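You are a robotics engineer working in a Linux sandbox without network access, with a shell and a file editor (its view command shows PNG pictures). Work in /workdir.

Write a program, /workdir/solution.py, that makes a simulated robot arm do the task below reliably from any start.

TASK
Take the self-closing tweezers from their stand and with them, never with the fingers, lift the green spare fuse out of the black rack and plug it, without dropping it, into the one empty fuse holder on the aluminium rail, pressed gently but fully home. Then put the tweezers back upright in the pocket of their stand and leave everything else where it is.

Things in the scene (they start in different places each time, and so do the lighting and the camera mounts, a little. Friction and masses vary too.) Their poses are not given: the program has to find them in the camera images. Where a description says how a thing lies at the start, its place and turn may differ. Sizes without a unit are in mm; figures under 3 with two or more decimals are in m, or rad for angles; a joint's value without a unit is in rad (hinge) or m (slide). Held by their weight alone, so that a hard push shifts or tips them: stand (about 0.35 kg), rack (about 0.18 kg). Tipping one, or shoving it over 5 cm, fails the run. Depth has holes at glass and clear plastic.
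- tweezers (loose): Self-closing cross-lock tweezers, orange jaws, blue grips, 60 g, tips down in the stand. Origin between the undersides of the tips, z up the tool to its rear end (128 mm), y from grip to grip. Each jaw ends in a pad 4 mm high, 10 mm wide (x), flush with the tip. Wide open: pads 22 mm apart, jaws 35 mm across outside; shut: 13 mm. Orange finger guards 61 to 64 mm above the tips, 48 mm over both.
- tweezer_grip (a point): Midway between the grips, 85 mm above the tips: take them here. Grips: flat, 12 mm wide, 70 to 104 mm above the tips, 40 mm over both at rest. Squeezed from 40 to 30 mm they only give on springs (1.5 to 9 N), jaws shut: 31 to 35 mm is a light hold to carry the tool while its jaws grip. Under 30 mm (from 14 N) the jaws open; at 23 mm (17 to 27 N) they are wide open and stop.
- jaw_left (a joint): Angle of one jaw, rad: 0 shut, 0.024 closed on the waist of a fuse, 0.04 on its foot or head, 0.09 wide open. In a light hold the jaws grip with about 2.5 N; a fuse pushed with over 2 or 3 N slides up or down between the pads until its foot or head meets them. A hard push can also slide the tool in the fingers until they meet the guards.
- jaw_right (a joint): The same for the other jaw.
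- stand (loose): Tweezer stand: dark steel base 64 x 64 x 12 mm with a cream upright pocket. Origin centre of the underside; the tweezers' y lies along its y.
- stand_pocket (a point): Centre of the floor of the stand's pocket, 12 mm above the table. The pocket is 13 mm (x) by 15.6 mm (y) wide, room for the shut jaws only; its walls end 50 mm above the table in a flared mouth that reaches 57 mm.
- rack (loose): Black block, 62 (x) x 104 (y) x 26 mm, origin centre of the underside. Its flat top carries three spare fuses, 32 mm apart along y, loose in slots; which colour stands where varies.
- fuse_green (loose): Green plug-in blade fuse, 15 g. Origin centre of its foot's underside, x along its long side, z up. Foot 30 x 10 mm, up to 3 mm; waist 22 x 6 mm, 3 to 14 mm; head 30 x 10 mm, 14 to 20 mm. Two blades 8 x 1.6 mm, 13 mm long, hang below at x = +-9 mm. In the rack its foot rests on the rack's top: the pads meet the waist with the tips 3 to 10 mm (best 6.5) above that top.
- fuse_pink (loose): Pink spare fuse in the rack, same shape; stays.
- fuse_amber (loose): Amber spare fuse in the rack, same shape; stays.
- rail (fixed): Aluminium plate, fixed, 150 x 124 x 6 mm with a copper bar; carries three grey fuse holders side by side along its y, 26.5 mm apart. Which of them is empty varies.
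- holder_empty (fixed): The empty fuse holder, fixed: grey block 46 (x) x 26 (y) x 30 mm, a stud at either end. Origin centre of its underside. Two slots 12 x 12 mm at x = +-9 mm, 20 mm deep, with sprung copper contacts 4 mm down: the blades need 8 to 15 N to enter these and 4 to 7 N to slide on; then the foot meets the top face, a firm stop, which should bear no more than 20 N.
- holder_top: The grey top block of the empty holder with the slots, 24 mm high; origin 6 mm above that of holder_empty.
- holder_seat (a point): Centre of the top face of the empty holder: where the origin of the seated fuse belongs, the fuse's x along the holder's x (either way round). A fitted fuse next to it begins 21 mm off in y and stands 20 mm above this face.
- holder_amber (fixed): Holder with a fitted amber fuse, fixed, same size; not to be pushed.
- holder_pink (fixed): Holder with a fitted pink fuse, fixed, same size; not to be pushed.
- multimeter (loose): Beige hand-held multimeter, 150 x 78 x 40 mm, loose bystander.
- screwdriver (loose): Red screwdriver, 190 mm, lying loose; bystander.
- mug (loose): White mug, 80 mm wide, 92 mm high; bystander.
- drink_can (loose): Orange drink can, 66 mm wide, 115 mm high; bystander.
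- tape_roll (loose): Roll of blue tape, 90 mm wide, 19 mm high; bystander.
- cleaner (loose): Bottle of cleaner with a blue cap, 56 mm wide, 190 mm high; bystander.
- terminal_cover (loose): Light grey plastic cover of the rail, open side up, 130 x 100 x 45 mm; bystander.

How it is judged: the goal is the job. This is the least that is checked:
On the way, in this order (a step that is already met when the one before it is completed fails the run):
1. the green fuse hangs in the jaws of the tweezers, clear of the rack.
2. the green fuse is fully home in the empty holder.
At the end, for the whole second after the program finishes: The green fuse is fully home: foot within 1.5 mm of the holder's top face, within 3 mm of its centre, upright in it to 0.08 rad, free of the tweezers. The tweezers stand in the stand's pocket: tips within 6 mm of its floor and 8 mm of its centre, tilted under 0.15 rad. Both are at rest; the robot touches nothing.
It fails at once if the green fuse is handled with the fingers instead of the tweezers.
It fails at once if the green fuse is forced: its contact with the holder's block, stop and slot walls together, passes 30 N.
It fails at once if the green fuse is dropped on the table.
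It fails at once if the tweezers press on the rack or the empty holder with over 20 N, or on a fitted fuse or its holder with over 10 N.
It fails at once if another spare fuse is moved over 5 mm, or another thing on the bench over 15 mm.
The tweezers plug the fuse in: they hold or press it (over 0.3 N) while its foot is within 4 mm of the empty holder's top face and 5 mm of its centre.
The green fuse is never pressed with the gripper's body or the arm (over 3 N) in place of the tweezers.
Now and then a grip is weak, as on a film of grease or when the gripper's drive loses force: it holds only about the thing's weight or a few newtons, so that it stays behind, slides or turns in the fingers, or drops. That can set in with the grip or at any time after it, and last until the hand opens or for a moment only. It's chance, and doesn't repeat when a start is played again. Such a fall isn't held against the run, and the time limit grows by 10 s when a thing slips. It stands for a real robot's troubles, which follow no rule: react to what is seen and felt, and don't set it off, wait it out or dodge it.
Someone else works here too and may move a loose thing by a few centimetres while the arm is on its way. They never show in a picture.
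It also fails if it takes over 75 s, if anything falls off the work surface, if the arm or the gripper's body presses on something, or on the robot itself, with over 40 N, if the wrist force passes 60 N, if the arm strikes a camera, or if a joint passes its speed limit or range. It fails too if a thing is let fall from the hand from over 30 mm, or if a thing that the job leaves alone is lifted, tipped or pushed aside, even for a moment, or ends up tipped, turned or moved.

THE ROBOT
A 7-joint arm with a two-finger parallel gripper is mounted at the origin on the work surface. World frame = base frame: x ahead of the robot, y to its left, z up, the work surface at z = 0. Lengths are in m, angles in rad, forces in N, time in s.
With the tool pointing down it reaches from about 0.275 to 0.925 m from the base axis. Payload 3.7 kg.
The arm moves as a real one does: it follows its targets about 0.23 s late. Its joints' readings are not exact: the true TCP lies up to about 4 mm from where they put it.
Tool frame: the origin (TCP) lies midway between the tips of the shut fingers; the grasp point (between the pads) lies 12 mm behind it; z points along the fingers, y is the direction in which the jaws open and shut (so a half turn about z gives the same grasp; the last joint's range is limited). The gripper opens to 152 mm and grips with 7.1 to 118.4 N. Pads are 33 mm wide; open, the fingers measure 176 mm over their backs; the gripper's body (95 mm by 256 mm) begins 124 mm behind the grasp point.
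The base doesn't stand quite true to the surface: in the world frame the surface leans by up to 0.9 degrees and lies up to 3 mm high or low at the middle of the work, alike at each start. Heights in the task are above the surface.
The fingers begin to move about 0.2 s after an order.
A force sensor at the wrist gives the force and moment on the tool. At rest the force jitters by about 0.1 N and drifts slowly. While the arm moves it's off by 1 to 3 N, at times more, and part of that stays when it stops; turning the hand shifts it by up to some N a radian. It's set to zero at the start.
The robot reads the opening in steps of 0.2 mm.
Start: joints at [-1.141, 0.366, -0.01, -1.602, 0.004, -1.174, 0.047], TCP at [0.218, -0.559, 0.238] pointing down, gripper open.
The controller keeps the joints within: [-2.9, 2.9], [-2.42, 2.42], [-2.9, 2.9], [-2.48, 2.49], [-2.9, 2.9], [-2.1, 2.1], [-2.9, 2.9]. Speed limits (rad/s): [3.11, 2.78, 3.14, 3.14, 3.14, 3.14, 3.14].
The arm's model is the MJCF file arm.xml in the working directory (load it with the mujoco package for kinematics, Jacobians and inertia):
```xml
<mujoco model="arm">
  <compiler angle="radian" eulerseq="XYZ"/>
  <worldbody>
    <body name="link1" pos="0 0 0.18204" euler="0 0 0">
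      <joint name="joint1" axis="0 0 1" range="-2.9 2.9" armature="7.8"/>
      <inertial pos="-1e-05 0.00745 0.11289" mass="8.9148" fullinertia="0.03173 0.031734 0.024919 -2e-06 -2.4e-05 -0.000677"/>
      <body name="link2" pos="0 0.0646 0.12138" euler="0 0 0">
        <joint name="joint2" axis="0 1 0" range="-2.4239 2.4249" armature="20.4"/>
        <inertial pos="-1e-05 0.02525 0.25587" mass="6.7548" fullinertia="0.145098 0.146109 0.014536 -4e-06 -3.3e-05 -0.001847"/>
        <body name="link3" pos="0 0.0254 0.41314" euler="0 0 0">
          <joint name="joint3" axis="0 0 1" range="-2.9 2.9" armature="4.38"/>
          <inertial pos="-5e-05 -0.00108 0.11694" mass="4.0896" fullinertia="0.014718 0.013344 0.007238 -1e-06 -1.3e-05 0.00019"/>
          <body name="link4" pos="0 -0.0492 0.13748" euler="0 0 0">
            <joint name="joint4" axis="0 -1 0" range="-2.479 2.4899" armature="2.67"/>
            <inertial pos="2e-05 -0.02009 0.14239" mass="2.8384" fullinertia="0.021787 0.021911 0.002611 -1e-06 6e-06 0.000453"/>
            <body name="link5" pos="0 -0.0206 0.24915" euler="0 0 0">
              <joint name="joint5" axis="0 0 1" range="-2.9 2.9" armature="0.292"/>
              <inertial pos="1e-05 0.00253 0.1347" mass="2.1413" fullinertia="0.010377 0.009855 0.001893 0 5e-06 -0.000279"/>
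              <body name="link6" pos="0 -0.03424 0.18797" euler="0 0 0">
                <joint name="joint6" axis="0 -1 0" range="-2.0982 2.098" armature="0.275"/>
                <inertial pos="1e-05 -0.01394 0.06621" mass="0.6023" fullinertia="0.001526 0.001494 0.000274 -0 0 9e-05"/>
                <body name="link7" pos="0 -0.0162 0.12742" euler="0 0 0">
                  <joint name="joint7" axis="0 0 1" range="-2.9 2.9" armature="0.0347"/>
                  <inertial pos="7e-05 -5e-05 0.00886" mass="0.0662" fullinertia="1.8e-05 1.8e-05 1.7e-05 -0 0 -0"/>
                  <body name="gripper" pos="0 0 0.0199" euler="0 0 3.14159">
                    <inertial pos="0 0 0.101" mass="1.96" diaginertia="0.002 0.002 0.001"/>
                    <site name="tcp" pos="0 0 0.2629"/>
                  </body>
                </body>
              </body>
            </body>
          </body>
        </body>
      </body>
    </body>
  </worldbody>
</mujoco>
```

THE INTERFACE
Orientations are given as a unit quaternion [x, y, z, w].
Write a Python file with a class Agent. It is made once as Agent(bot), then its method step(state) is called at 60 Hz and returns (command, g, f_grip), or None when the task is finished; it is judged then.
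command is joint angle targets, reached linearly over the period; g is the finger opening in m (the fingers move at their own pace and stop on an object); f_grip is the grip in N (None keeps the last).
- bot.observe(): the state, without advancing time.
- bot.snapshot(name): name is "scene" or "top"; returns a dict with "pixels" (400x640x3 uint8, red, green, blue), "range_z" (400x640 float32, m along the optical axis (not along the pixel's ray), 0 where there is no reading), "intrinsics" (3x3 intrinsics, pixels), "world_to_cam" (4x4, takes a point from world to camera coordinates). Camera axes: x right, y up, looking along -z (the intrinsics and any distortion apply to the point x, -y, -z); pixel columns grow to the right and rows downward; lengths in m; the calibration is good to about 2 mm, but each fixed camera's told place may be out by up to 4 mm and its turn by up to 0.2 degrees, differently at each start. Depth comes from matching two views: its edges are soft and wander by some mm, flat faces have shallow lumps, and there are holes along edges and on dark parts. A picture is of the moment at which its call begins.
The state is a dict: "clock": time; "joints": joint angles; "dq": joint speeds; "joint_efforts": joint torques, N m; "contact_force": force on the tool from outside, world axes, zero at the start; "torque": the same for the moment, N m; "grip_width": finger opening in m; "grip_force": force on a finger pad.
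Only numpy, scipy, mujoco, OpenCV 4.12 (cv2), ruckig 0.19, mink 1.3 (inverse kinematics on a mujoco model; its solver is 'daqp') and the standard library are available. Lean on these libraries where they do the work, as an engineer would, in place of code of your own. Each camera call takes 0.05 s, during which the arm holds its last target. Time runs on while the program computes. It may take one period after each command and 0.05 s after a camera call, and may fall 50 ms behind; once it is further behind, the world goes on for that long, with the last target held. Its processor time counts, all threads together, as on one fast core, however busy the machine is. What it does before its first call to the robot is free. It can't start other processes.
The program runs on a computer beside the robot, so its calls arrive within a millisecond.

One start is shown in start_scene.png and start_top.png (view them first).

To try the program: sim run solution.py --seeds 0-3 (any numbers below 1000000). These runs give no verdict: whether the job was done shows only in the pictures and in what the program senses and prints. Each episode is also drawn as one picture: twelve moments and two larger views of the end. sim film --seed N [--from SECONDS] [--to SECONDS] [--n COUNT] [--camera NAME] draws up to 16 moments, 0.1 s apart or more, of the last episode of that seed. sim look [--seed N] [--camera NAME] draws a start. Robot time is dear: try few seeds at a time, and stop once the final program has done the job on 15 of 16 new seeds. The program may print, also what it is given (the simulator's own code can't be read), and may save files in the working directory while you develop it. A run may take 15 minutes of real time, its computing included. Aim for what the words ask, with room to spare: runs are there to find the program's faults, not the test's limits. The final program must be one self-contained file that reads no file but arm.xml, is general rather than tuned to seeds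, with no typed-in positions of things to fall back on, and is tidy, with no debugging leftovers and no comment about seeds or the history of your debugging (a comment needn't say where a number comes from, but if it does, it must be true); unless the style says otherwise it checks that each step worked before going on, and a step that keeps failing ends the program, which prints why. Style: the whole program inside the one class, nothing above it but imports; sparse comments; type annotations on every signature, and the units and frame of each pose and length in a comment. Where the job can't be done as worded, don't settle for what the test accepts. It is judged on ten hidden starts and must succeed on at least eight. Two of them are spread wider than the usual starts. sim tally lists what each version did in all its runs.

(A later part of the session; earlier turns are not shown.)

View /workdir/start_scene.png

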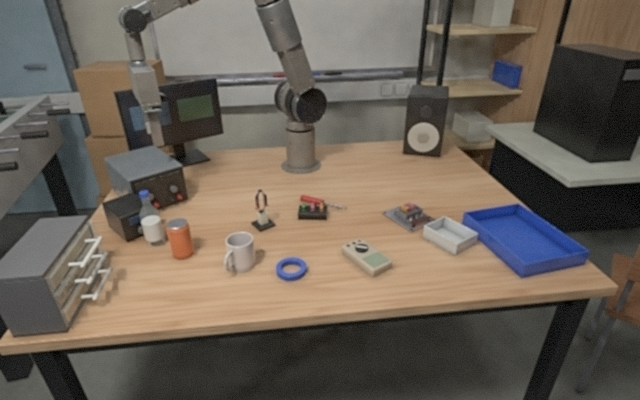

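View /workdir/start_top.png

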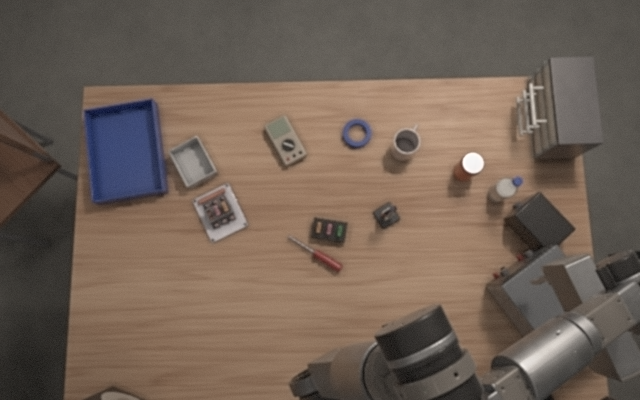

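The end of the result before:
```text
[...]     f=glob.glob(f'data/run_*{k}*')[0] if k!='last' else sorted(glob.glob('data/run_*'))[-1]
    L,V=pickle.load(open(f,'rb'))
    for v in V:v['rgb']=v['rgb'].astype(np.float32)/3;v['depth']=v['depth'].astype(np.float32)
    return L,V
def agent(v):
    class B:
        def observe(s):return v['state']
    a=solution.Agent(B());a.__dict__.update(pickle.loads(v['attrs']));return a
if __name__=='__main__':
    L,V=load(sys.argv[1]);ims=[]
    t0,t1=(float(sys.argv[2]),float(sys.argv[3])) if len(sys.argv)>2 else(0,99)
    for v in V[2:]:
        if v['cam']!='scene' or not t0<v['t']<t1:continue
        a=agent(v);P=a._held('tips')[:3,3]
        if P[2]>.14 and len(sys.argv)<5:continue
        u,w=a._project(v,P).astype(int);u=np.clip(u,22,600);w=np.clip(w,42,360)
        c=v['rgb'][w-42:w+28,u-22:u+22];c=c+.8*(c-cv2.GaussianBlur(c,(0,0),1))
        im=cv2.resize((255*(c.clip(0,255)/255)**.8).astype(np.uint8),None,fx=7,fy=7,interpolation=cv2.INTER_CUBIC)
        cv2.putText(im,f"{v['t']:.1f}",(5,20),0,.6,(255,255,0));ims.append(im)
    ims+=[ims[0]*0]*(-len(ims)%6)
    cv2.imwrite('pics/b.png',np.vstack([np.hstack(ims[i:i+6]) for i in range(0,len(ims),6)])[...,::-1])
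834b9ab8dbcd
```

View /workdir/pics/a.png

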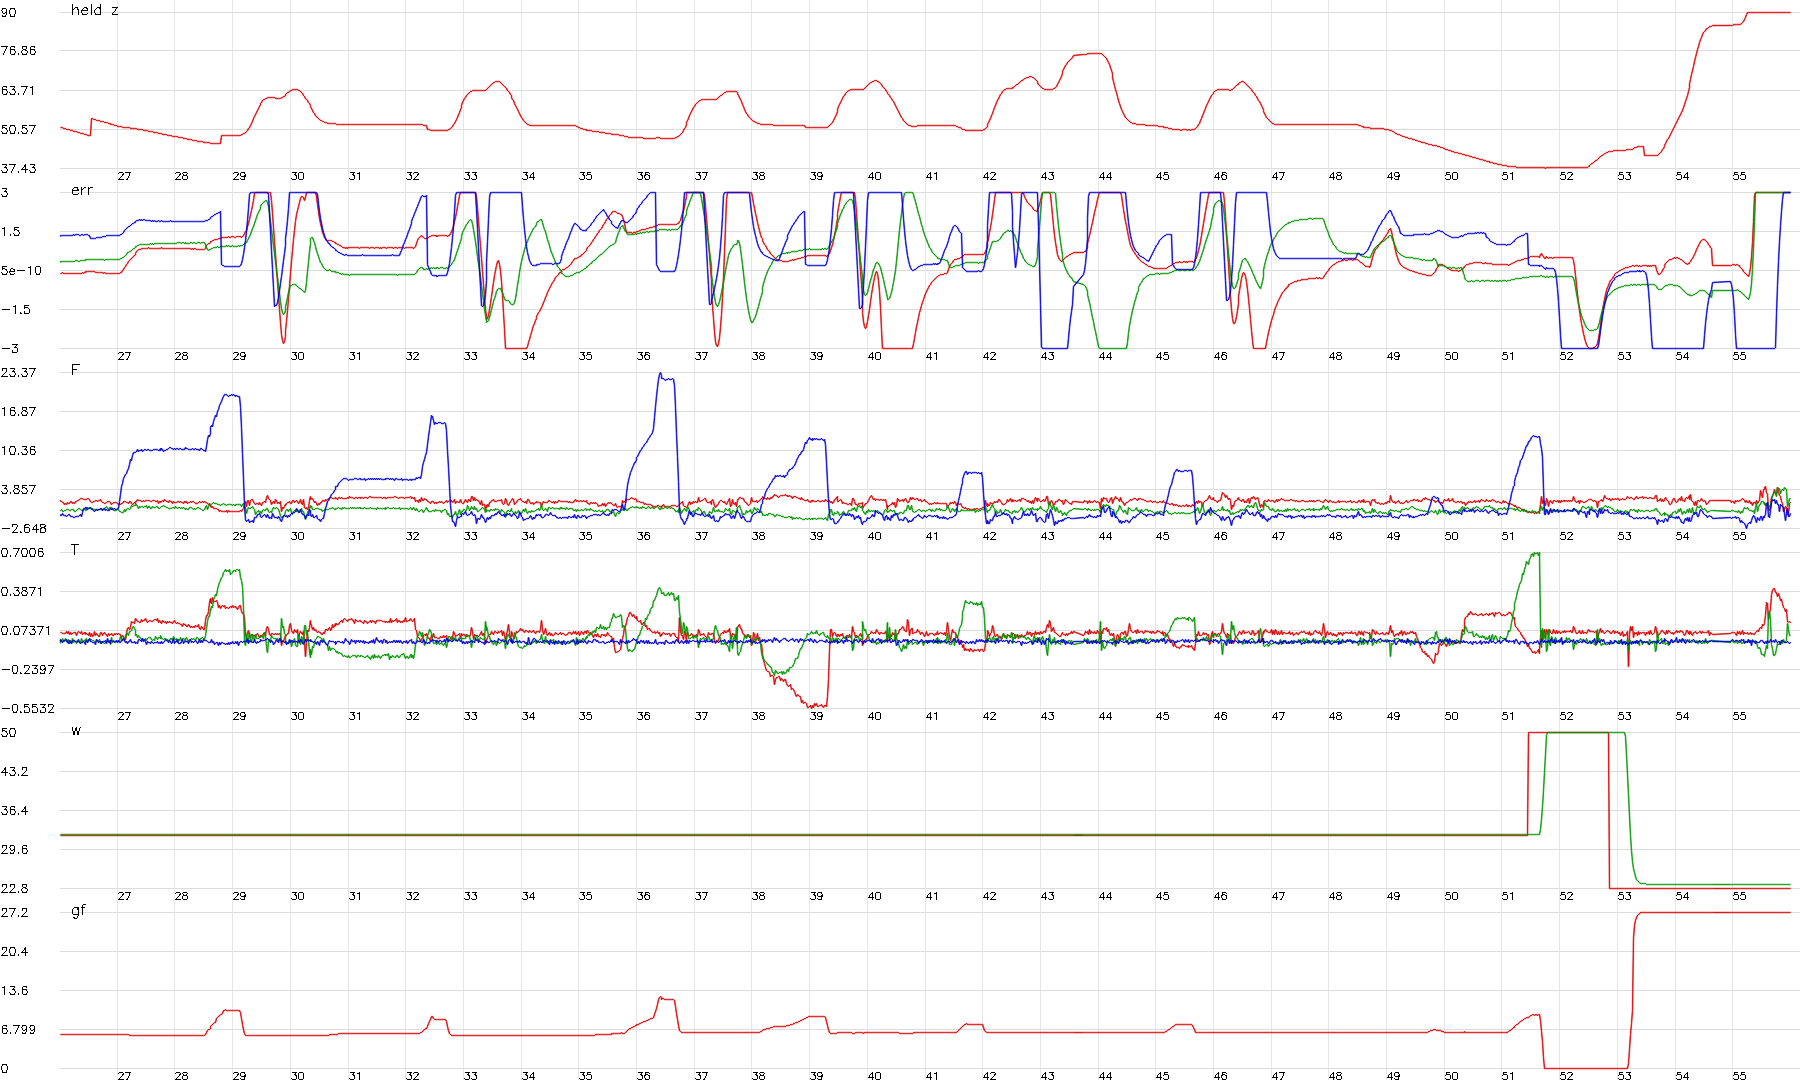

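```bash
cd /workdir && python dev/ov.py 164691 15 58; cat > /tmp/t.py <<'E'
import sys;sys.path.insert(0,'/workdir/dev');sys.path.insert(0,'/workdir')
from vw import *
np.set_printoptions(precision=2,suppress=True,linewidth=200)
L,V=load('164691')
for v in V[2:]:
    a=agent(v);print(round(v['t'],1),v['cam'],a.error*1e3,a.slid*1e3)
a=agent(V[-1]);print(a.places,a.scene_shift,a.empty);site=a._site('rail',.036);print(site)
for t in (26,27,28,29,31,35.7,36.3,38.2,41.5,45.2,48.5,49.5,49.8,50.2,50.5,51,51.5):
    l=L[np.argmin(abs(L[:,0]-t))];print(t,(l[4:7]-site[:3,3])@site[:3,:3]*1e3,l[7:10],(l[10:13]-L[np.argmin(abs(L[:,0]-26)),10:13])@site[:3,:3],l[15])
print(V[-2]['pose'])
E
python /tmp/t.py
```

View /workdir/pics/b.png

```text
5.3 scene [0. 0. 0. 0. 0. 0. 0. 0. 0. 0. 0. 0. 0.] 0.0
6.6 scene [-2.08 -1.11  3.84 -2.08 -1.11  3.84 -2.21 -1.38  3.99  0.    0.    0.    0.  ] 0.0
13.7 scene [-3.53 -1.26  2.51 -3.53 -1.26  2.51 -3.75 -1.57  2.61  0.37  0.    0.    0.  ] 5.9216407296591305
15.4 scene [-3.53 -1.26  2.51 -3.53 -1.26  2.51 -3.75 -1.57  2.61  0.37  0.    0.    0.  ] 5.9216407296591305
20.9 scene [-3.75 -0.69  2.84 -3.57 -0.97  2.7  -3.62 -1.5   2.66  0.11  0.11  0.02 -6.12] 5.9216407296591305
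22.8 scene [-3.41  0.13  2.85 -3.31 -0.59  2.7  -3.43 -1.45  2.66 -0.05  1.29 -0.13 -6.1 ] 5.9216407296591305
24.2 scene [-3.41  0.13  2.85 -3.31 -0.59  2.7  -3.43 -1.45  2.66 -0.05  1.29 -0.13 -6.1 ] 5.9216407296591305
43.6 scene [-2.81 -0.45  3.56 -3.1  -3.94  4.14 -3.15 -1.56  2.85 -0.24 -1.9  -0.71 -3.  ] 0.0
54.7 scene [-3.39 -0.21  3.23 -2.71 -4.09  3.83 -3.25 -1.57  2.79 -0.13  0.   -0.03 -3.  ] 6.087997333772938
54.8 scene [-3.53 -0.25  3.2  -2.79 -4.72  3.83 -3.19 -1.57  2.79 -0.27 -1.51  0.27 -3.  ] 6.087997333772938
57.0 scene [-3.53 -0.25  3.2  -2.79 -4.72  3.83 -3.19 -1.57  2.79 -0.27 -1.51  0.27 -3.  ] 6.087997333772938
58.3 scene [-3.53 -0.25  3.2  -2.79 -4.72  3.83 -3.19 -1.57  2.79 -0.27 -1.51  0.27 -3.  ] 6.087997333772938
63.8 scene [-3.74 -0.2   3.2  -3.01 -4.73  3.83 -3.42 -1.51  2.78  0.    0.    0.25 -3.  ] 0.0
64.0 top [-3.74 -0.2   3.2  -3.01 -4.73  3.83 -3.42 -1.51  2.78  0.    0.    0.25 -3.  ] 0.0
{'rack': array([ 0.56, -0.13, -0.24]), 'rail': array([0.52, 0.29, 0.11]), 'stand': array([ 0.42, -0.26,  0.34])} {'rack': array([0.01, 0.01, 0.  ]), 'rail': array([0.01, 0.01, 0.  ]), 'stand': array([0.01, 0.01, 0.  ])} -1
[[ 0.99 -0.11  0.    0.52]
 [ 0.11  0.99  0.    0.26]
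 [ 0.    0.    1.    0.04]
 [ 0.    0.    0.    1.  ]]
26 [ 4.56  5.72 84.86] [ 1.66  0.32 -0.29] [0. 0. 0.] 5.842110151425004
27 [ 4.53  5.81 79.28] [1.56 0.3  0.46] [ 0.    0.02 -0.01] 5.837104911915958
28 [ 5.57  6.31 75.69] [ 1.6   0.68 10.61] [ 0.1   0.03 -0.03] 5.73168579954654
29 [ 6.01  6.17 73.11] [ 0.03  1.14 19.39] [ 0.29  0.55 -0.02] 10.035257348790765
31 [ 2.25  5.11 76.75] [2.47 0.68 5.4 ] [ 0.08 -0.12 -0.02] 6.014475672309345
35.7 [10.17  6.65 74.47] [ 1.   -0.19  0.06] [-0.12  0.23 -0.04] 6.092543195845792
36.3 [ 9.67  6.69 73.33] [ 0.81  0.56 14.  ] [ 0.04  0.34 -0.03] 8.817680755164474
38.2 [-0.37  4.75 77.44] [ 2.34 -0.37  2.34] [-0.23 -0.09 -0.01] 6.641992274089716
41.5 [11.    5.48 77.74] [ 1.41  0.37 -0.67] [ 0.01  0.04 -0.  ] 6.1047244354267605
45.2 [ 3.29  3.76 77.31] [1.52 0.13 2.27] [-0.01  0.08  0.  ] 6.545971545274369
48.5 [ 6.9   4.49 78.55] [ 1.58  0.33 -0.23] [-0.02  0.02 -0.03] 6.136381622054614
49.5 [ 6.4   4.35 73.49] [ 2.08  0.55 -0.86] [ 0.    0.02 -0.04] 6.134373775566928
49.8 [ 6.3   4.31 71.79] [2.05 0.14 2.5 ] [-0.22  0.07 -0.02] 6.603157731005922
50.2 [ 6.41  3.98 69.26] [ 1.61 -0.3   0.16] [-0.08  0.04 -0.02] 6.2271589718875475
50.5 [ 6.63  3.45 67.76] [1.63 0.57 0.45] [ 0.16  0.08 -0.04] 6.254273748490959
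51 [ 6.59  3.46 65.06] [ 1.49  0.56 -0.47] [ 0.15  0.04 -0.02] 6.171424526983174
51.5 [ 6.9   3.59 64.19] [-0.02  0.01 12.18] [-0.04  0.71 -0.02] 9.082182791316882
[[ 0.1   0.47 -0.88  1.7 ]
 [ 0.99 -0.06  0.08 -0.1 ]
 [-0.01 -0.88 -0.47  0.73]
 [ 0.    0.    0.    1.  ]]
```

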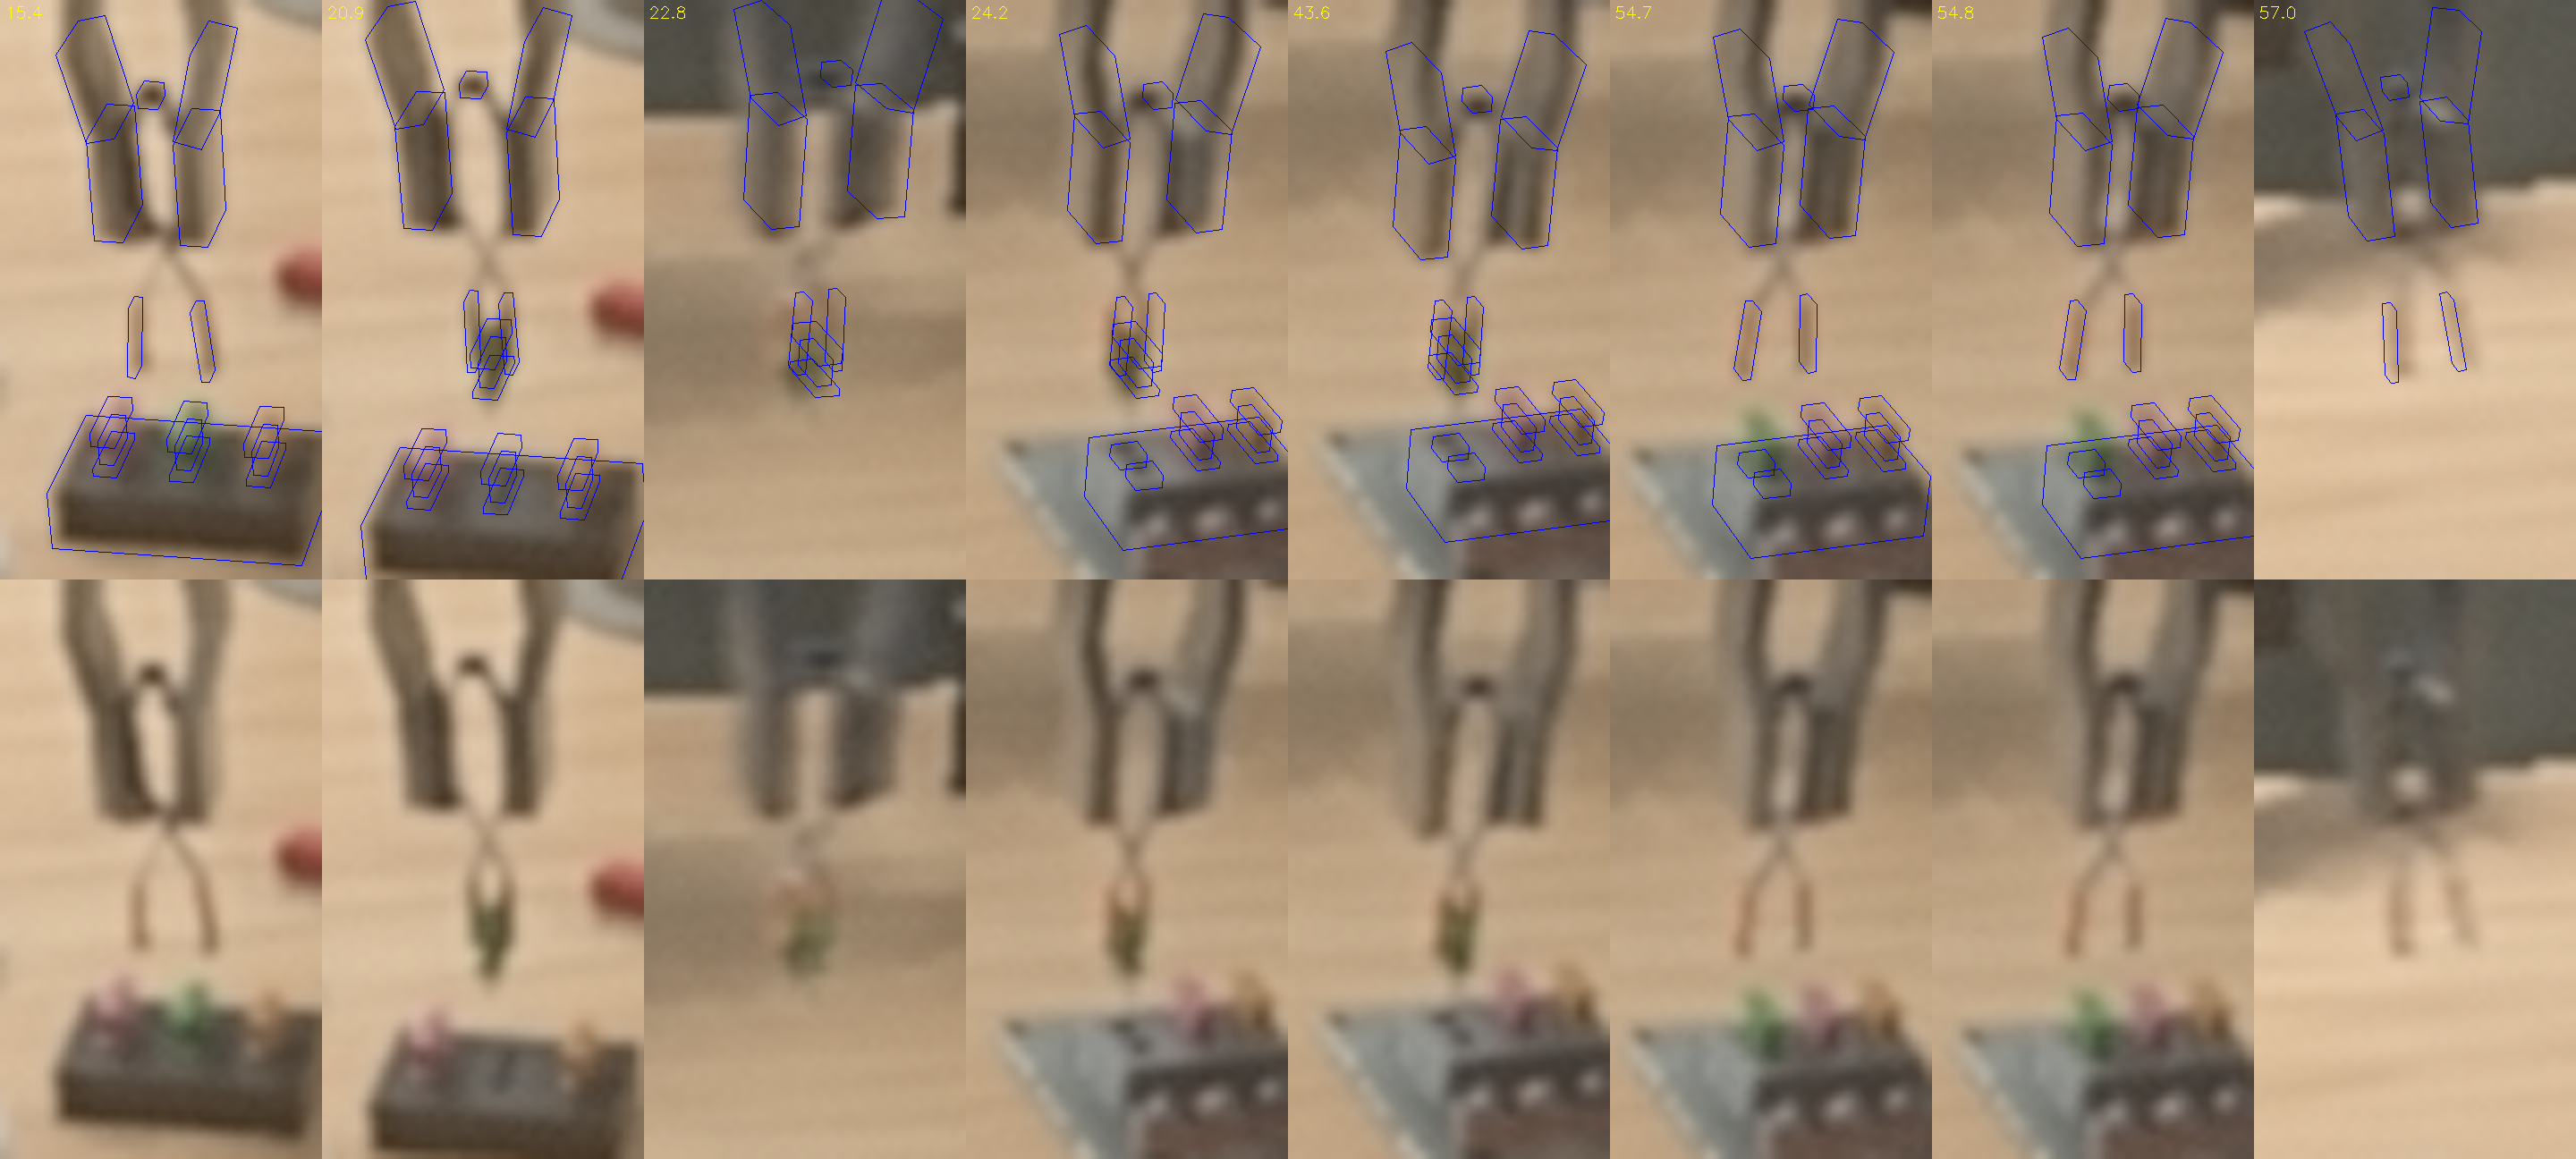

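```bash
cd /workdir && cat > /tmp/t.py <<'E'
import sys;sys.path.insert(0,'/workdir/dev');sys.path.insert(0,'/workdir')
from vw import *
np.set_printoptions(precision=2,suppress=True,linewidth=200)
for f in sorted(glob.glob('data/run_*')):
  L,V=load(f[9:-4]);print(f)
  for i,v in enumerate(V[2:],2):
    a=agent(v)
    if v['cam']!='scene' or not a.loaded: continue
    P=a._held('fuse')[:3,3]
    if P[2]>.14: back=v;continue
    if np.linalg.norm(a._site('rail',0)[:2,3]-P[:2])>.03:continue
    a.backdrop=back;site=a._site('rail',.036)
    a._reset(a.TOOL_Y,0,.002);P0=a._held('fuse')[:3,3]
    for focus in(("fuse","jaw"),("fuse",),("jaw",),("finger","shin"),("rear","bow")):
      o=[];e0=a.error.copy()
      for k in range(3):
        p,ax,m=a._sight('fuse','rail',v,focus);o.append(np.r_[ax@(p-P0)*1e3,m])
        a.error[3:6]+=p-a._held('fuse')[:3,3]
      a.error=e0;print('  ',round(v['t'],1),focus,*o)
    # truth: hand at seat
    m=(np.linalg.norm(L[:,4:6]-site[:2,3],axis=1)<.02)&(L[:,14]<.033)&(L[:,14]>.031);l=L[m];j=l[:,6].argmin()
    hs=l[j,4:7]-site[:3,3];nom=a._held('fuse')[:3,3]-a._hand()[:3,3]
    print('   seated est (site frame)',(hs+nom)@site[:3,:3]*1e3,'right axis',ax[0]@site[:3,:3],'-> right true',-(hs+nom)@ax[0]*1e3)
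E
OMP_NUM_THREADS=1 python /tmp/t.py
```

```text
data/run_1799217008.938230.pkl
   24.1 ('fuse', 'jaw') [-1.44 -0.39  0.03] [-1.51  0.16  0.03] [-1.51  0.35  0.04]
   24.1 ('fuse',) [-1.71  1.97  0.03] [-1.94  8.43  0.04] [-1.8   7.96  0.04]
   24.1 ('jaw',) [ 1.32 -2.4   0.03] [ 1.17 -2.2   0.03] [ 0.94 -2.31  0.03]
   24.1 ('finger', 'shin') [-0.42  0.96  0.1 ] [-0.42  1.11  0.1 ] [-0.66  0.88  0.1 ]
   24.1 ('rear', 'bow') [-0.3 -1.4  0.1] [-0.32 -1.54  0.1 ] [-0.38 -1.61  0.11]
   seated est (site frame) [ 1.21  1.93 -4.74] right axis [0.32 0.95 0.  ] -> right true -2.213507373898005
data/run_1799217009.164691.pkl
   24.2 ('fuse', 'jaw') [-5.4  -0.01  0.02] [-5.22  0.19  0.02] [-5.34  0.43  0.02]
   24.2 ('fuse',) [-0.32 -4.36  0.02] [ 0.07 -4.83  0.03] [ 0.07 -4.79  0.03]
   24.2 ('jaw',) [-5.43 -0.1   0.02] [-5.34  0.07  0.02] [-5.46 -0.23  0.02]
   24.2 ('finger', 'shin') [-3.79  0.28  0.09] [-4.36  0.24  0.1 ] [-4.28  0.47  0.1 ]
   24.2 ('rear', 'bow') [-4.8   0.74  0.07] [-5.52  0.41  0.07] [-5.68  0.38  0.07]
   seated est (site frame) [ 3.38  3.52 -8.61] right axis [0.39 0.92 0.  ] -> right true -4.561921545209409
   43.6 ('fuse', 'jaw') [ 0.27 -3.68  0.04] [ 0.95 -3.01  0.04] [ 0.59 -3.44  0.03]
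   43.6 ('fuse',) [ 1.03 -3.39  0.03] [ 0.96 -3.62  0.03] [ 1.05 -3.46  0.03]
   43.6 ('jaw',) [-3.88 -0.95  0.02] [-3.62 -1.2   0.02] [-3.68 -0.98  0.02]
   43.6 ('finger', 'shin') [-1.37 -1.39  0.08] [-1.05 -1.21  0.08] [-1.27 -1.44  0.08]
   43.6 ('rear', 'bow') [-1.12 -1.18  0.11] [-0.81 -0.95  0.14] [-1.03 -1.3   0.12]
   seated est (site frame) [ 2.42 -0.06  1.85] right axis [0.4  0.92 0.  ] -> right true -0.9061365252149575
data/run_1799217009.271575.pkl
   23.4 ('fuse', 'jaw') [-2.55 -0.49  0.04] [-2.73  0.1   0.03] [-2.7  -0.27  0.04]
   23.4 ('fuse',) [-2.68  0.23  0.03] [-2.65  0.62  0.03] [-2.81 -0.18  0.03]
   23.4 ('jaw',) [-2.45 -0.5   0.04] [-2.55  0.08  0.03] [-2.54 -0.18  0.03]
   23.4 ('finger', 'shin') [-2.39  3.05  0.06] [-2.09  3.83  0.07] [-2.22  3.77  0.06]
   23.4 ('rear', 'bow') [-0.69 -1.83  0.16] [-0.61 -1.8   0.15] [-0.61 -1.98  0.15]
   seated est (site frame) [ 0.13  3.78 -4.86] right axis [0.03 1.   0.  ] -> right true -3.7870295991734917
data/run_1799217009.316968.pkl
   24.2 ('fuse', 'jaw') [-0.68 -0.44  0.07] [-0.72 -1.02  0.07] [-0.68 -0.65  0.06]
   24.2 ('fuse',) [-1.11  0.12  0.05] [-0.99 -0.45  0.05] [-0.93  0.11  0.05]
   24.2 ('jaw',) [-0.94 -1.35  0.06] [-0.6  -1.76  0.06] [-0.7  -1.72  0.06]
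   24.2 ('finger', 'shin') [-3.    2.16  0.1 ] [-2.98  1.96  0.09] [-3.    2.03  0.09]
   24.2 ('rear', 'bow') [-2.77  2.69  0.12] [-3.84  2.35  0.08] [-3.47  2.19  0.09]
   seated est (site frame) [ 1.49  0.85 -9.46] right axis [0.32 0.95 0.  ] -> right true -1.2849627324341524
data/run_1799217070.997103.pkl
   24.0 ('fuse', 'jaw') [-1.44 -0.13  0.03] [-1.69 -0.23  0.03] [-1.62 -0.54  0.03]
   24.0 ('fuse',) [-1.76 -0.31  0.02] [-1.72 -0.56  0.02] [-1.44 -0.87  0.02]
   24.0 ('jaw',) [-1.67  0.31  0.02] [-1.17 -0.43  0.03] [-1.65 -0.35  0.02]
   24.0 ('finger', 'shin') [-2.5   1.84  0.13] [-1.72  1.39  0.12] [-2.32  2.35  0.13]
   24.0 ('rear', 'bow') [-2.3  -2.48  0.12] [-2.27 -2.5   0.12] [-2.33 -2.57  0.11]
   seated est (site frame) [ 1.25  1.97 -5.15] right axis [0.02 1.   0.  ] -> right true -2.0043243787209173
data/run_1799217074.915104.pkl
   22.6 ('fuse', 'jaw') [0.74 0.92 0.02] [0.54 0.88 0.02] [0.76 0.64 0.02]
   22.6 ('fuse',) [0.59 0.92 0.02] [0.62 1.27 0.02] [0.29 0.53 0.02]
   22.6 ('jaw',) [0.39 0.75 0.02] [0.28 0.64 0.02] [0.38 0.17 0.02]
   22.6 ('finger', 'shin') [0.61 0.08 0.09] [0.34 1.07 0.09] [0.58 0.76 0.09]
   22.6 ('rear', 'bow') [-1.01 -2.98  0.08] [-0.24 -3.84  0.08] [-0.42 -3.98  0.08]
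   seated est (site frame) [ 1.05  0.32 -5.69] right axis [-0.14  0.99  0.  ] -> right true -0.172463605664609
data/run_1799217076.701703.pkl
   23.3 ('fuse', 'jaw') [ 0.11 -1.23  0.03] [ 0.13 -1.06  0.03] [ 0.13 -1.17  0.03]
   23.3 ('fuse',) [ 0.21 -0.9   0.03] [ 0.09 -0.84  0.03] [ 0.15 -1.11  0.03]
   23.3 ('jaw',) [ 0.37 -1.18  0.03] [ 0.33 -0.94  0.03] [ 0.19 -1.25  0.03]
   23.3 ('finger', 'shin') [-0.42  3.23  0.13] [-0.52  2.76  0.15] [-0.53  2.68  0.15]
   23.3 ('rear', 'bow') [-0.62 -3.08  0.09] [-0.71 -3.13  0.1 ] [-0.66 -3.66  0.1 ]
   seated est (site frame) [ 0.62  1.37 -4.9 ] right axis [-0.01  1.    0.  ] -> right true -1.3626462540335904
data/run_1799217102.318988.pkl
   23.8 ('fuse', 'jaw') [-1.77 -0.26  0.05] [-1.9   0.02  0.04] [-1.81 -0.1   0.04]
   23.8 ('fuse',) [-1.67 -0.2   0.03] [-1.55  0.58  0.04] [-1.65 -0.14  0.03]
   23.8 ('jaw',) [-1.58  0.19  0.04] [-1.75 -0.47  0.04] [-1.83 -0.15  0.04]
   23.8 ('finger', 'shin') [-2.2   0.37  0.07] [-1.94  0.9   0.06] [-2.05  0.85  0.06]
   23.8 ('rear', 'bow') [-1.59 -3.69  0.06] [-2.02 -1.71  0.04] [-1.78 -1.39  0.03]
   seated est (site frame) [ 2.87  2.22 -4.89] right axis [0.74 0.67 0.  ] -> right true -3.613741962955243
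```

```bash
cd /workdir && cat > /tmp/e.py <<'E'
exec(open('dev/ed.py').read())
between('    def _plug_fuse(self)','    def _press_home','''    def _plug_fuse(self) -> Check:
        yield from self._go_above("rail", self.SEAT + 0.04)
        view = self._picture("scene")
        self._sight_tool("rail", view)
        if self.state["grip_force"] > 0.95 * self.empty_grip:
            raise RuntimeError("the fuse is no longer in the jaws")
        touch = self.SEAT + self.BLADES
        site = self._site("rail", touch)
        # Where the slots may be (m, holder frame), and how likely: least sure along the line of sight.
        offsets = np.indices((17, 13)).reshape(2, -1).T * 0.001 - [0.008, 0.006]
        ray = (site - view["pose"])[:2, 3] @ site[:2, :2]
        along, across = (offsets @ [[ray[0], -ray[1]], [ray[1], ray[0]]]).T / np.linalg.norm(ray)
        belief = np.exp(-0.5 * ((along / 0.0025) ** 2 + (across / 0.0013) ** 2))
        for _ in range(self.TRIES):
            goal = self._aim("rail", touch + 0.0025)
            goal[:2] += site[:2, :2] @ offsets[np.argmax(self._enters(offsets[:, None] - offsets).prod(-1) @ belief)]
            yield from self._travel(goal, 0.06)
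            yield from self._settle(0.0008, 1.5)
            zero = yield from self._tare()
            # A push slides the fuse in the jaws until its foot meets the pads.
            self._reset(self.FUSE_Z, -self.FOOT)
            yield from self._lower(self._aim("rail", touch - 0.006), 0.006, 5.5, zero)
            tried = (self._held("fuse") - site)[:2, 3] @ site[:2, :2]
            if self._held("fuse")[2, 3] < touch - 0.0018 and (yield from self._press_home(zero)):
                return True
            slots, contacts = self._enters(offsets - tried).T
            on_top = self._held("fuse")[2, 3] > touch - 0.0018
            belief *= 0.03 + (1 - slots if on_top else slots * (1 - contacts))
            self._report(f"the blades stopped on the {'top face' if on_top else 'contacts'}")
            yield from self._lift_off()
            yield from self._rise(touch + 0.02, 0.1, 0.008)
            yield from self._go_above("rail", self.SEAT + 0.04)
        return False

    @staticmethod
    def _enters(misses: np.ndarray) -> np.ndarray:
        """Chances that blades off by x, y (m, holder frame) enter the slots and the contacts."""
        return 1 / (1 + np.exp((abs(misses) - [0.0024, 0.0017]) / 0.0004))

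''')
rep('40.0, 19.0, 12.0','40.0, 18.0, 12.0')
save()
E
python /tmp/e.py
cat > dev/inj.py <<'E'
import sys,os,numpy as np
sys.path.insert(0,'/workdir');sys.path.insert(0,'/workdir/dev')
import wrap
class Base(wrap.Agent):
    inj=()
    def once(s,k):
        if k in s.inj and k not in s.__dict__.setdefault('did',set()):s.did.add(k);s.say('INJECT',k);return True
    def _survey(s):
        super()._survey()
        if s.once('stand0'):s.places['stand']=s.places['stand']+[.02,-.02,.15]
        if s.once('rack'):s.places['rack']=s.places['rack']+[.005,.03,0]
        if s.once('rackx'):s.places['rack']=s.places['rack']+[.02,0,0]
        if s.once('missy'):s.places['rail']=s.places['rail']+[0,.003,0];s.scene_shift['rail']=s.scene_shift['rail']-[0,0,0]
        if s.once('missx'):s.places['rail']=s.places['rail']+[.005,0,0]
    def _stow_tweezers(s):
        if s.once('stand1'):s.places['stand']=s.places['stand']+[-.025,.01,0]
        return (yield from super()._stow_tweezers())
    def _regrip(s,goal,opening):
        if opening==s.HOLD and s.once('slide'):
            g=goal+[0,0,.012,0,0];yield from super()._regrip(g,opening);s.slid-=.012
        elif opening==s.HOLD and s.once('tilt'):
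            g=goal+[0,0,0.004,0,.15];yield from super()._regrip(g,opening);s.slid-=.004
            s.tilt=True
        else:yield from super()._regrip(goal,opening)
E
mk(){ printf "import sys;sys.path.insert(0,'/workdir/dev')\nimport inj\nclass Agent(inj.Base):\n    inj=$2\n" > dev/i_$1.py; }
mk a "('missy','stand0')"; mk b "('missx','rack')"; mk c "('stand1','rackx')"; mk d "('slide',)"; mk e "('tilt',)"
rm data/run_*
(sim run dev/i_a.py --seeds 14 > /tmp/a.txt 2>&1 &  sim run dev/i_b.py --seeds 15 > /tmp/b.txt 2>&1 & wait); cat /tmp/a.txt /tmp/b.txt
```

```text
seed 14: ran (49.53 s, 3.27 s of it while the program computed)
  peaks (forces smoothed over 0.04 s; joint_speed as a share of its limit): {'wrist_N': 13.45, 'joint_speed': 0.55}
  printed:
    ID 1799217449.777079
    [0.2] locate rack [690.56 -90.12  -0.43] [ 5.38 -6.6   0.  ] 0 0
    [0.2] locate rail [527.29 253.66  -0.34] [ 5.95 -7.44  0.  ] 0 0
    [0.2] locate stand [ 440.3  -184.83    0.43] [ 5.13 -6.24  0.  ] 0 0
    [0.2] INJECT stand0
    [0.2] INJECT missy
    [5.5] refine stand [ 446.71 -199.09    0.58] [-18.72  11.98   0.  ] 0.52
    5.5 s: looking for the stand again
    [7.4] locate stand [ 440.41 -184.6     0.43] [ 4.69 -6.44  0.  ] 0 0
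    [10.5] refine stand [ 445.31 -190.73    0.43] [0.2  0.31 0.  ] 0.09
    [10.5] sight hand stand [-1.58  7.51  2.5 ] 0.17
    [11.8] refine stand [ 444.78 -190.9     0.43] [-0.33  0.14  0.  ] 0.09
    [15.2] lower True z 12.0 F 10.3 gf 4.65 o [-1.62  7.33  2.04] [0. 0. 0. 0.] 0.0
    [15.2] HEIGHT innov 0.5 raw 2.54
    [17.1] grip 32.3 6.93
    [21.4] sight fuse rack [-1.23  1.59  1.84] 0.1
    [21.4] refine rack [694.39 -96.59  -0.43] [-1.55  0.13  0.  ] 0.08
    [25.9] grip 32.1 5.83
    [27.6] sight fuse rack [-0.38  0.41  0.58] 0.05
    [30.7] sight fuse rail [-0.46 -1.53 -0.04] 0.05
    [35.8] lower True z 39.94 F 12.4 gf 5.88 o [-1.14  5.69  2.72] [-0.05 -0.62 -0.29 -3.  ] 0.0
    [38.0] grip 23.5 26.66
    [39.2] sight fuse rail [-1.31 -1.51  1.45] 0.17
    [39.4] seated [-1.73 -0.23] 0.25
    [42.7] sight fuse stand [ 0.9  3.1 -2. ] 0.15
    [42.7] refine stand [ 444.2  -190.72    0.43] [-0.9   0.32  0.  ] 0.11
    [46.4] lower True z 12.52 F 6.5 gf 6.99 o [-1.95  7.72  2.48] [ 1.18  2.18 -0.18 -3.  ] 8.0
    [48.0] standing [-0.01  0.01] 0.28
    Done at 48.0 s
seed 14 drawn, picture: /workdir/pics/film_42_14.png
1 run
seed 15: ran (49.75 s, 2.75 s of it while the program computed)
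  peaks (forces smoothed over 0.04 s; joint_speed as a share of its limit): {'wrist_N': 16.14, 'joint_speed': 0.44}
  printed:
    ID 1799217449.775945
    [0.2] locate rack [526.36 -17.27   0.34] [-1.5  -1.67  0.  ] -1 0
    [0.2] locate rail [535.32 372.51  -0.25] [-0.5  -3.61  0.  ] -1 -1
    [0.2] locate stand [ 397.41 -168.87   -0.55] [-3.11 -1.46  0.  ] -1 -1
    [0.2] INJECT rack
    [0.2] INJECT missx
    [4.9] refine stand [ 394.81 -169.99   -0.55] [0.5  0.34 0.  ] 0.12
    [4.9] sight hand stand [ 0.75  4.7  -2.07] 0.1
    [6.2] refine stand [ 394.61 -170.15   -0.55] [0.3  0.17 0.  ] 0.17
    [9.0] lower True z 13.65 F 10.7 gf 5.47 o [ 0.86  4.59 -1.67] [0. 0. 0. 0.] 0.0
    [9.0] HEIGHT innov -1.15 raw -2.82
    [10.8] grip 32.3 6.92
    [14.9] sight fuse rack [-0.53  0.74  1.  ] 0.07
    [14.9] refine rack [522.92   8.69   0.34] [-6.94 -2.37  0.  ] 0.67
    14.9 s: looking for the rack again
    [16.8] locate rack [525.58 -17.39   0.33] [-2.36 -1.59  0.  ] -1 -1
    [19.9] sight fuse rack [ 0.15  0.39 -0.21] 0.06
    [19.9] refine rack [522.46 -19.27   0.33] [-0.75 -0.29  0.  ] 0.08
    [23.8] grip 32.1 5.82
    [25.5] sight fuse rack [ 1.2   1.71 -1.87] 0.05
    [28.7] sight fuse rail [-0.48  0.39  1.09] 0.04
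    [31.4] lower True z 46.86 F 5.6 gf 5.73 o [-1.19  4.32 -2.38] [ 0.15  0.01  0.42 -3.  ] 5.9
    [36.0] lower True z 35.22 F 12.2 gf 6.78 o [-1.19  4.32 -2.38] [ 0.15  0.01  0.42 -3.  ] 0.0
    [38.0] grip 23.5 27.14
    [39.2] sight fuse rail [0.2  0.67 0.14] 0.13
    [39.4] seated [0.97 1.08] 0.46
    [42.9] sight fuse stand [-0.12  1.63  0.13] 0.08
    [42.9] refine stand [ 394.95 -169.77   -0.55] [0.64 0.56 0.  ] 0.12
    [46.5] lower True z 12.17 F 5.5 gf 6.89 o [ 0.04  4.7  -2.7 ] [-0.66  1.13  0.37 -3.  ] 6.1
    [48.2] standing [-0.01  0.02] 0.12
    Gave up at 48.1 s: the fuse does not look seated
seed 15 drawn, picture: /workdir/pics/film_41_15.png
1 run
```

```bash
cd /workdir && python dev/ins.py 2; python dev/ov.py 775945 25 41
```

View /workdir/pics/a.png

View /workdir/pics/film_41_15.png

```text
449.775945 green rel nbrs x,y [ 1.33 -0.72]
449.777079 green rel nbrs x,y [-3.16  0.59]
```

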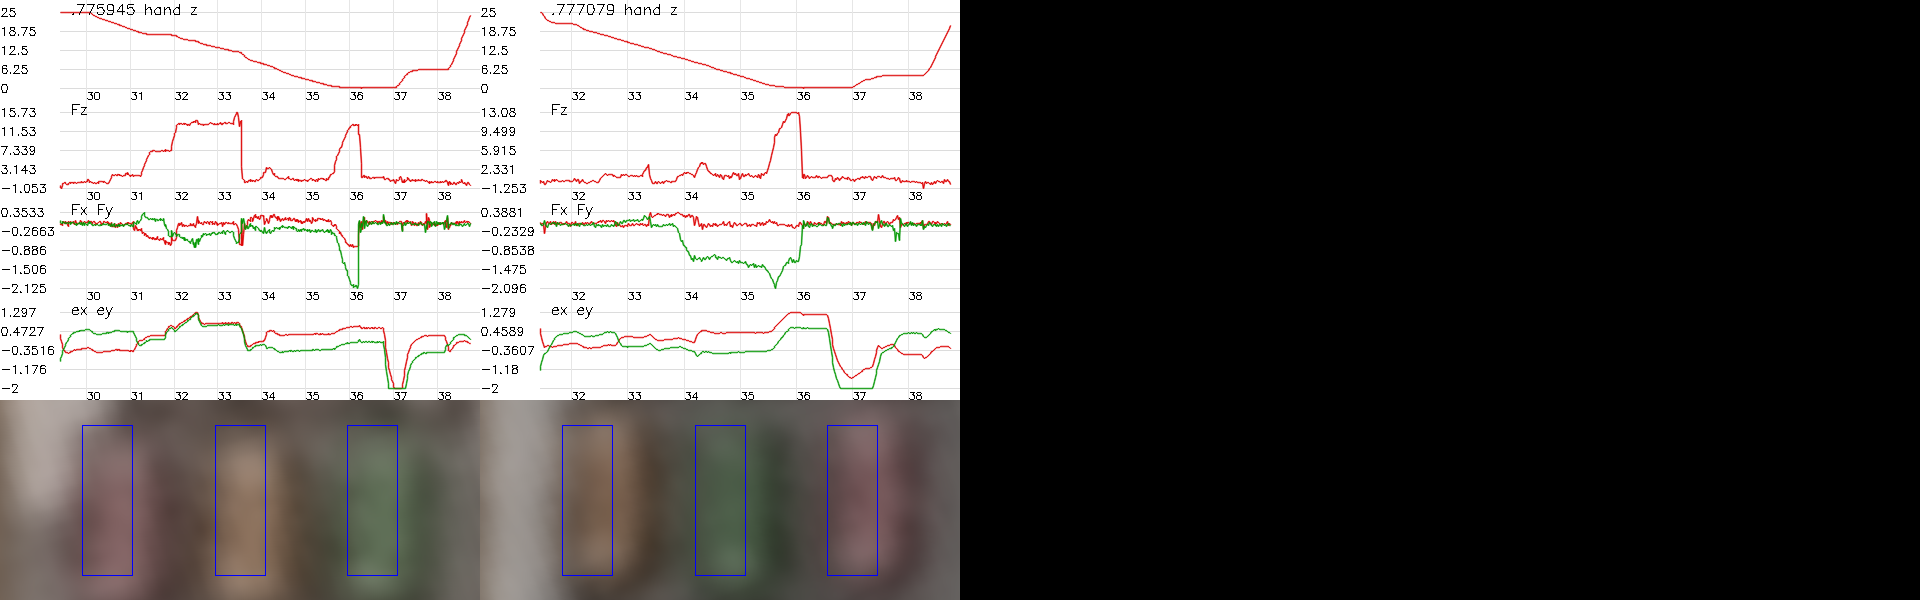

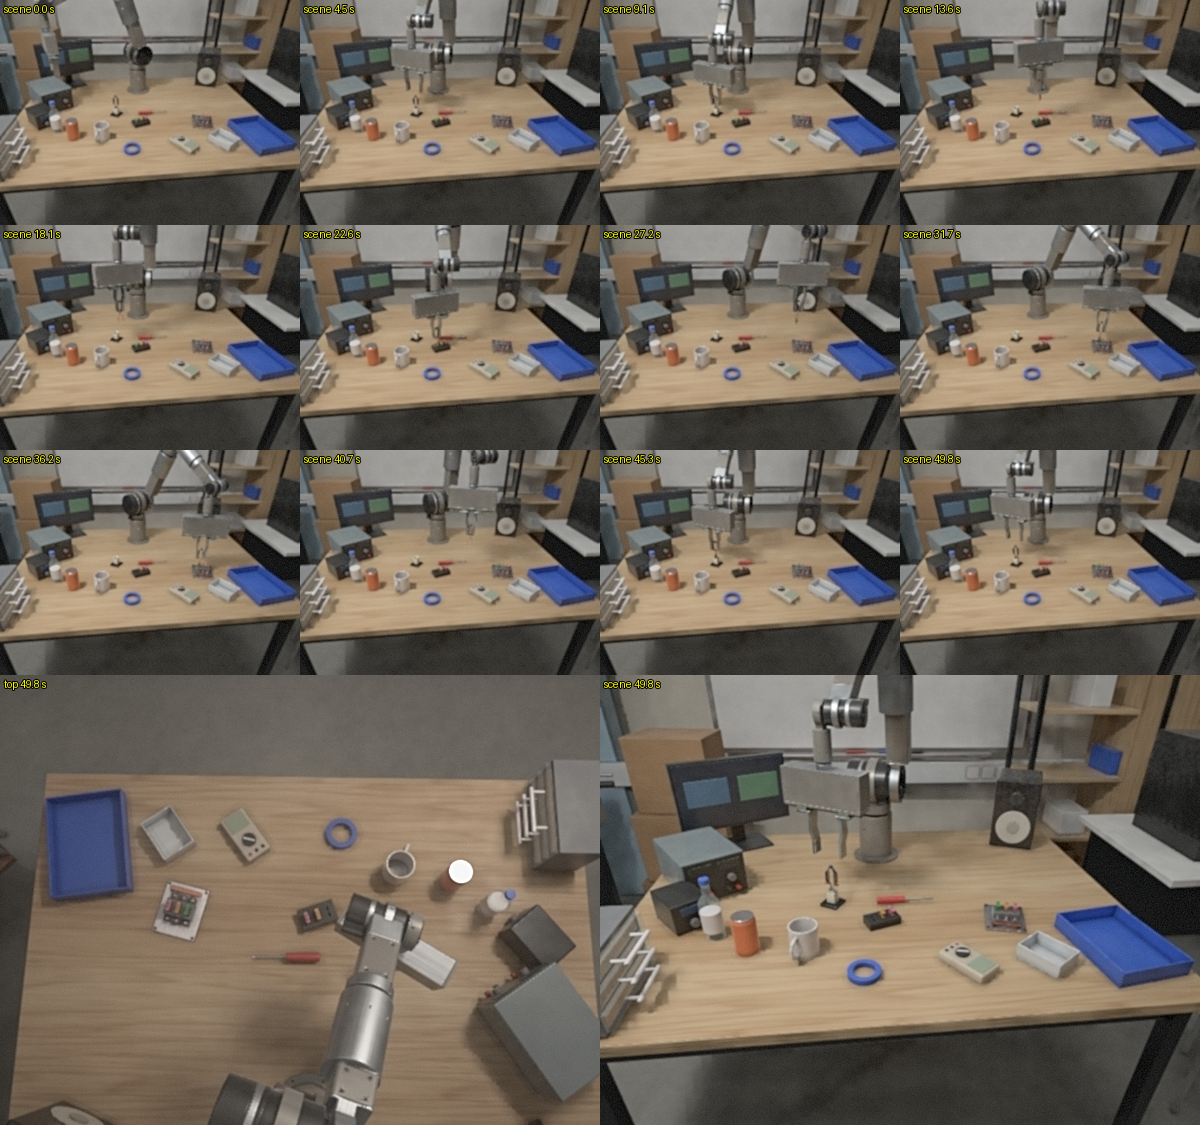

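```bash
cd /workdir && cat > /tmp/t.py <<'E'
import sys;sys.path.insert(0,'/workdir/dev');sys.path.insert(0,'/workdir')
from vw import *
np.set_printoptions(precision=2,suppress=True,linewidth=200)
for f in sorted(glob.glob('data/run_*')):
  L,V=load(f[9:-4]);print(f);a=agent(V[-1]);site=a._site('rack',.026)
  m=(np.linalg.norm(L[:,4:6]-site[:2,3],axis=1)<.02)&(L[:,14]<.024)&(L[:,16]<.04);i=np.flatnonzero(m)[-1]
  T0=L[i,10:13]
  for l in L[i-12:i+100:5]:print(round(l[0],2),(l[4:7]-L[i,4:7])@site[:3,:3]*1e3,(l[1:4]-L[i,1:4])@site[:3,:3]*1e3,round(l[9],1),np.array([-1,1])*((l[10:13]-T0)@site[:3,:3])[[1,0]]/.32,round(l[14]*1e3,1))
E
OMP_NUM_THREADS=1 python /tmp/t.py
```

```text
data/run_1799217449.775945.pkl
23.38 [-0.7   0.28 -0.45] [0. 0. 0.] -0.6 [ 0.01 -0.18] 22.9
23.47 [-0.22  0.1  -0.13] [0. 0. 0.] -0.5 [ 0.02 -0.01] 22.9
23.55 [-0.05  0.01 -0.02] [0. 0. 0.] -0.6 [ 0.02 -0.12] 22.9
23.63 [ 0.05 -0.04  0.04] [0. 0. 0.] -0.4 [ 0.03 -0.  ] 28.9
23.72 [ 0.11 -0.04  0.07] [0. 0. 0.] -0.7 [ 0.04 -0.02] 31.6
23.8 [ 0.15 -0.06  0.09] [0.   0.   0.01] -0.7 [-0.02 -0.01] 32.1
23.88 [ 0.17 -0.07  0.09] [0.   0.   1.27] -0.8 [ 0.01 -0.1 ] 32.1
23.97 [ 0.25 -0.09  0.14] [0.  0.  4.5] -1.0 [ 0.25 -0.11] 32.1
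24.05 [-0.23  0.06  0.78] [0.   0.   7.84] -1.6 [-0.08 -0.06] 32.1
24.13 [-0.19  0.    2.87] [ 0.    0.   11.17] -0.0 [-0.   -0.01] 32.1
24.22 [ 0.03 -0.15  5.81] [ 0.   0.  14.5] -0.5 [ 0.02 -0.07] 32.1
24.3 [ 0.15 -0.27  9.04] [ 0.    0.   17.84] -0.6 [ 0.03 -0.05] 32.1
24.38 [ 0.17 -0.34 12.28] [ 0.    0.   21.57] -0.2 [-0.01 -0.03] 32.1
24.47 [ 0.15 -0.38 15.54] [ 0.    0.   28.67] -1.2 [-0.   -0.09] 32.1
24.55 [-0.06 -0.4  19.21] [ 0.   0.  38.5] -1.4 [-0.   -0.14] 32.1
24.63 [-0.34 -0.42 24.58] [ 0.    0.   48.08] -1.2 [-0.09 -0.03] 32.1
24.72 [-0.28 -0.59 32.21] [ 0.    0.   53.91] -1.3 [-0.06 -0.08] 32.1
24.8 [ 0.07 -0.92 40.9 ] [ 0.    0.   54.98] -1.2 [-0.01 -0.08] 32.1
24.88 [ 0.49 -1.22 48.19] [ 0.    0.   54.99] 0.1 [-0.01 -0.03] 32.1
24.97 [ 0.51 -1.3  52.36] [ 0.    0.   54.99] 0.2 [ 0.08 -0.07] 32.1
25.05 [ 0.15 -1.21 53.97] [ 0.    0.   54.99] 0.1 [ 0.   -0.07] 32.1
25.13 [-0.22 -1.09 54.37] [ 0.    0.   54.99] -0.6 [-0.01 -0.03] 32.1
25.22 [-0.35 -1.04 54.53] [ 0.    0.   54.99] -0.6 [-0.06 -0.04] 32.1
data/run_1799217449.777079.pkl
25.45 [-0.55  0.33 -0.56] [0. 0. 0.] -1.2 [-0.01 -0.01] 22.9
25.53 [-0.3   0.41 -0.16] [0. 0. 0.] -1.3 [-0.03  0.02] 22.9
25.62 [-0.06  0.04 -0.02] [0. 0. 0.] -1.2 [ 0.04 -0.09] 22.9
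25.7 [0.04 0.   0.02] [0. 0. 0.] -1.0 [-0.06  0.03] 28.9
25.78 [0.07 0.01 0.04] [0. 0. 0.] -1.2 [-0.01  0.04] 31.6
25.87 [0.08 0.03 0.03] [0.   0.   0.01] -1.0 [-0.06 -0.01] 32.1
25.95 [0.1  0.03 0.06] [0.   0.   1.27] -1.2 [-0.09  0.02] 32.1
26.03 [0.17 0.07 0.1 ] [0.  0.  4.5] -1.1 [-0.08  0.05] 32.1
26.12 [-0.26 -0.12  0.59] [0.   0.   7.84] -1.4 [-0.11 -0.03] 32.1
26.2 [-0.25 -0.15  2.65] [ 0.    0.   11.17] -1.2 [-0.07  0.05] 32.1
26.28 [ 0.01 -0.1   5.71] [ 0.   0.  14.5] -1.0 [-0.05  0.04] 32.1
26.37 [ 0.18 -0.11  8.99] [ 0.    0.   17.84] -0.7 [-0.05  0.07] 32.1
26.45 [ 0.26 -0.14 12.28] [ 0.    0.   21.57] -1.6 [-0.01 -0.02] 32.1
26.53 [ 0.26 -0.2  15.51] [ 0.    0.   28.67] -1.3 [-0.06  0.02] 32.1
26.62 [ 0.12 -0.35 19.14] [ 0.   0.  38.5] -1.2 [-0.07 -0.02] 32.1
26.7 [-0.08 -0.5  24.47] [ 0.    0.   48.09] -2.2 [-0.06  0.07] 32.1
26.78 [ 0.05 -0.61 32.08] [ 0.    0.   53.95] -0.8 [-0.06  0.04] 32.1
26.87 [ 0.49 -0.63 40.85] [ 0.    0.   55.04] -0.9 [-0.04  0.07] 32.1
26.95 [ 0.98 -0.58 48.23] [ 0.    0.   55.04] 0.0 [-0.01  0.02] 32.1
27.03 [ 1.05 -0.63 52.45] [ 0.    0.   55.04] -0.6 [-0.05  0.02] 32.1
27.12 [ 0.74 -0.77 54.02] [ 0.    0.   55.04] -0.8 [-0.1  -0.01] 32.1
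27.2 [ 0.42 -0.91 54.36] [ 0.    0.   55.04] -1.1 [-0.08  0.07] 32.1
27.28 [ 0.27 -0.96 54.52] [ 0.    0.   55.04] -1.0 [-0.06 -0.  ] 32.1
```

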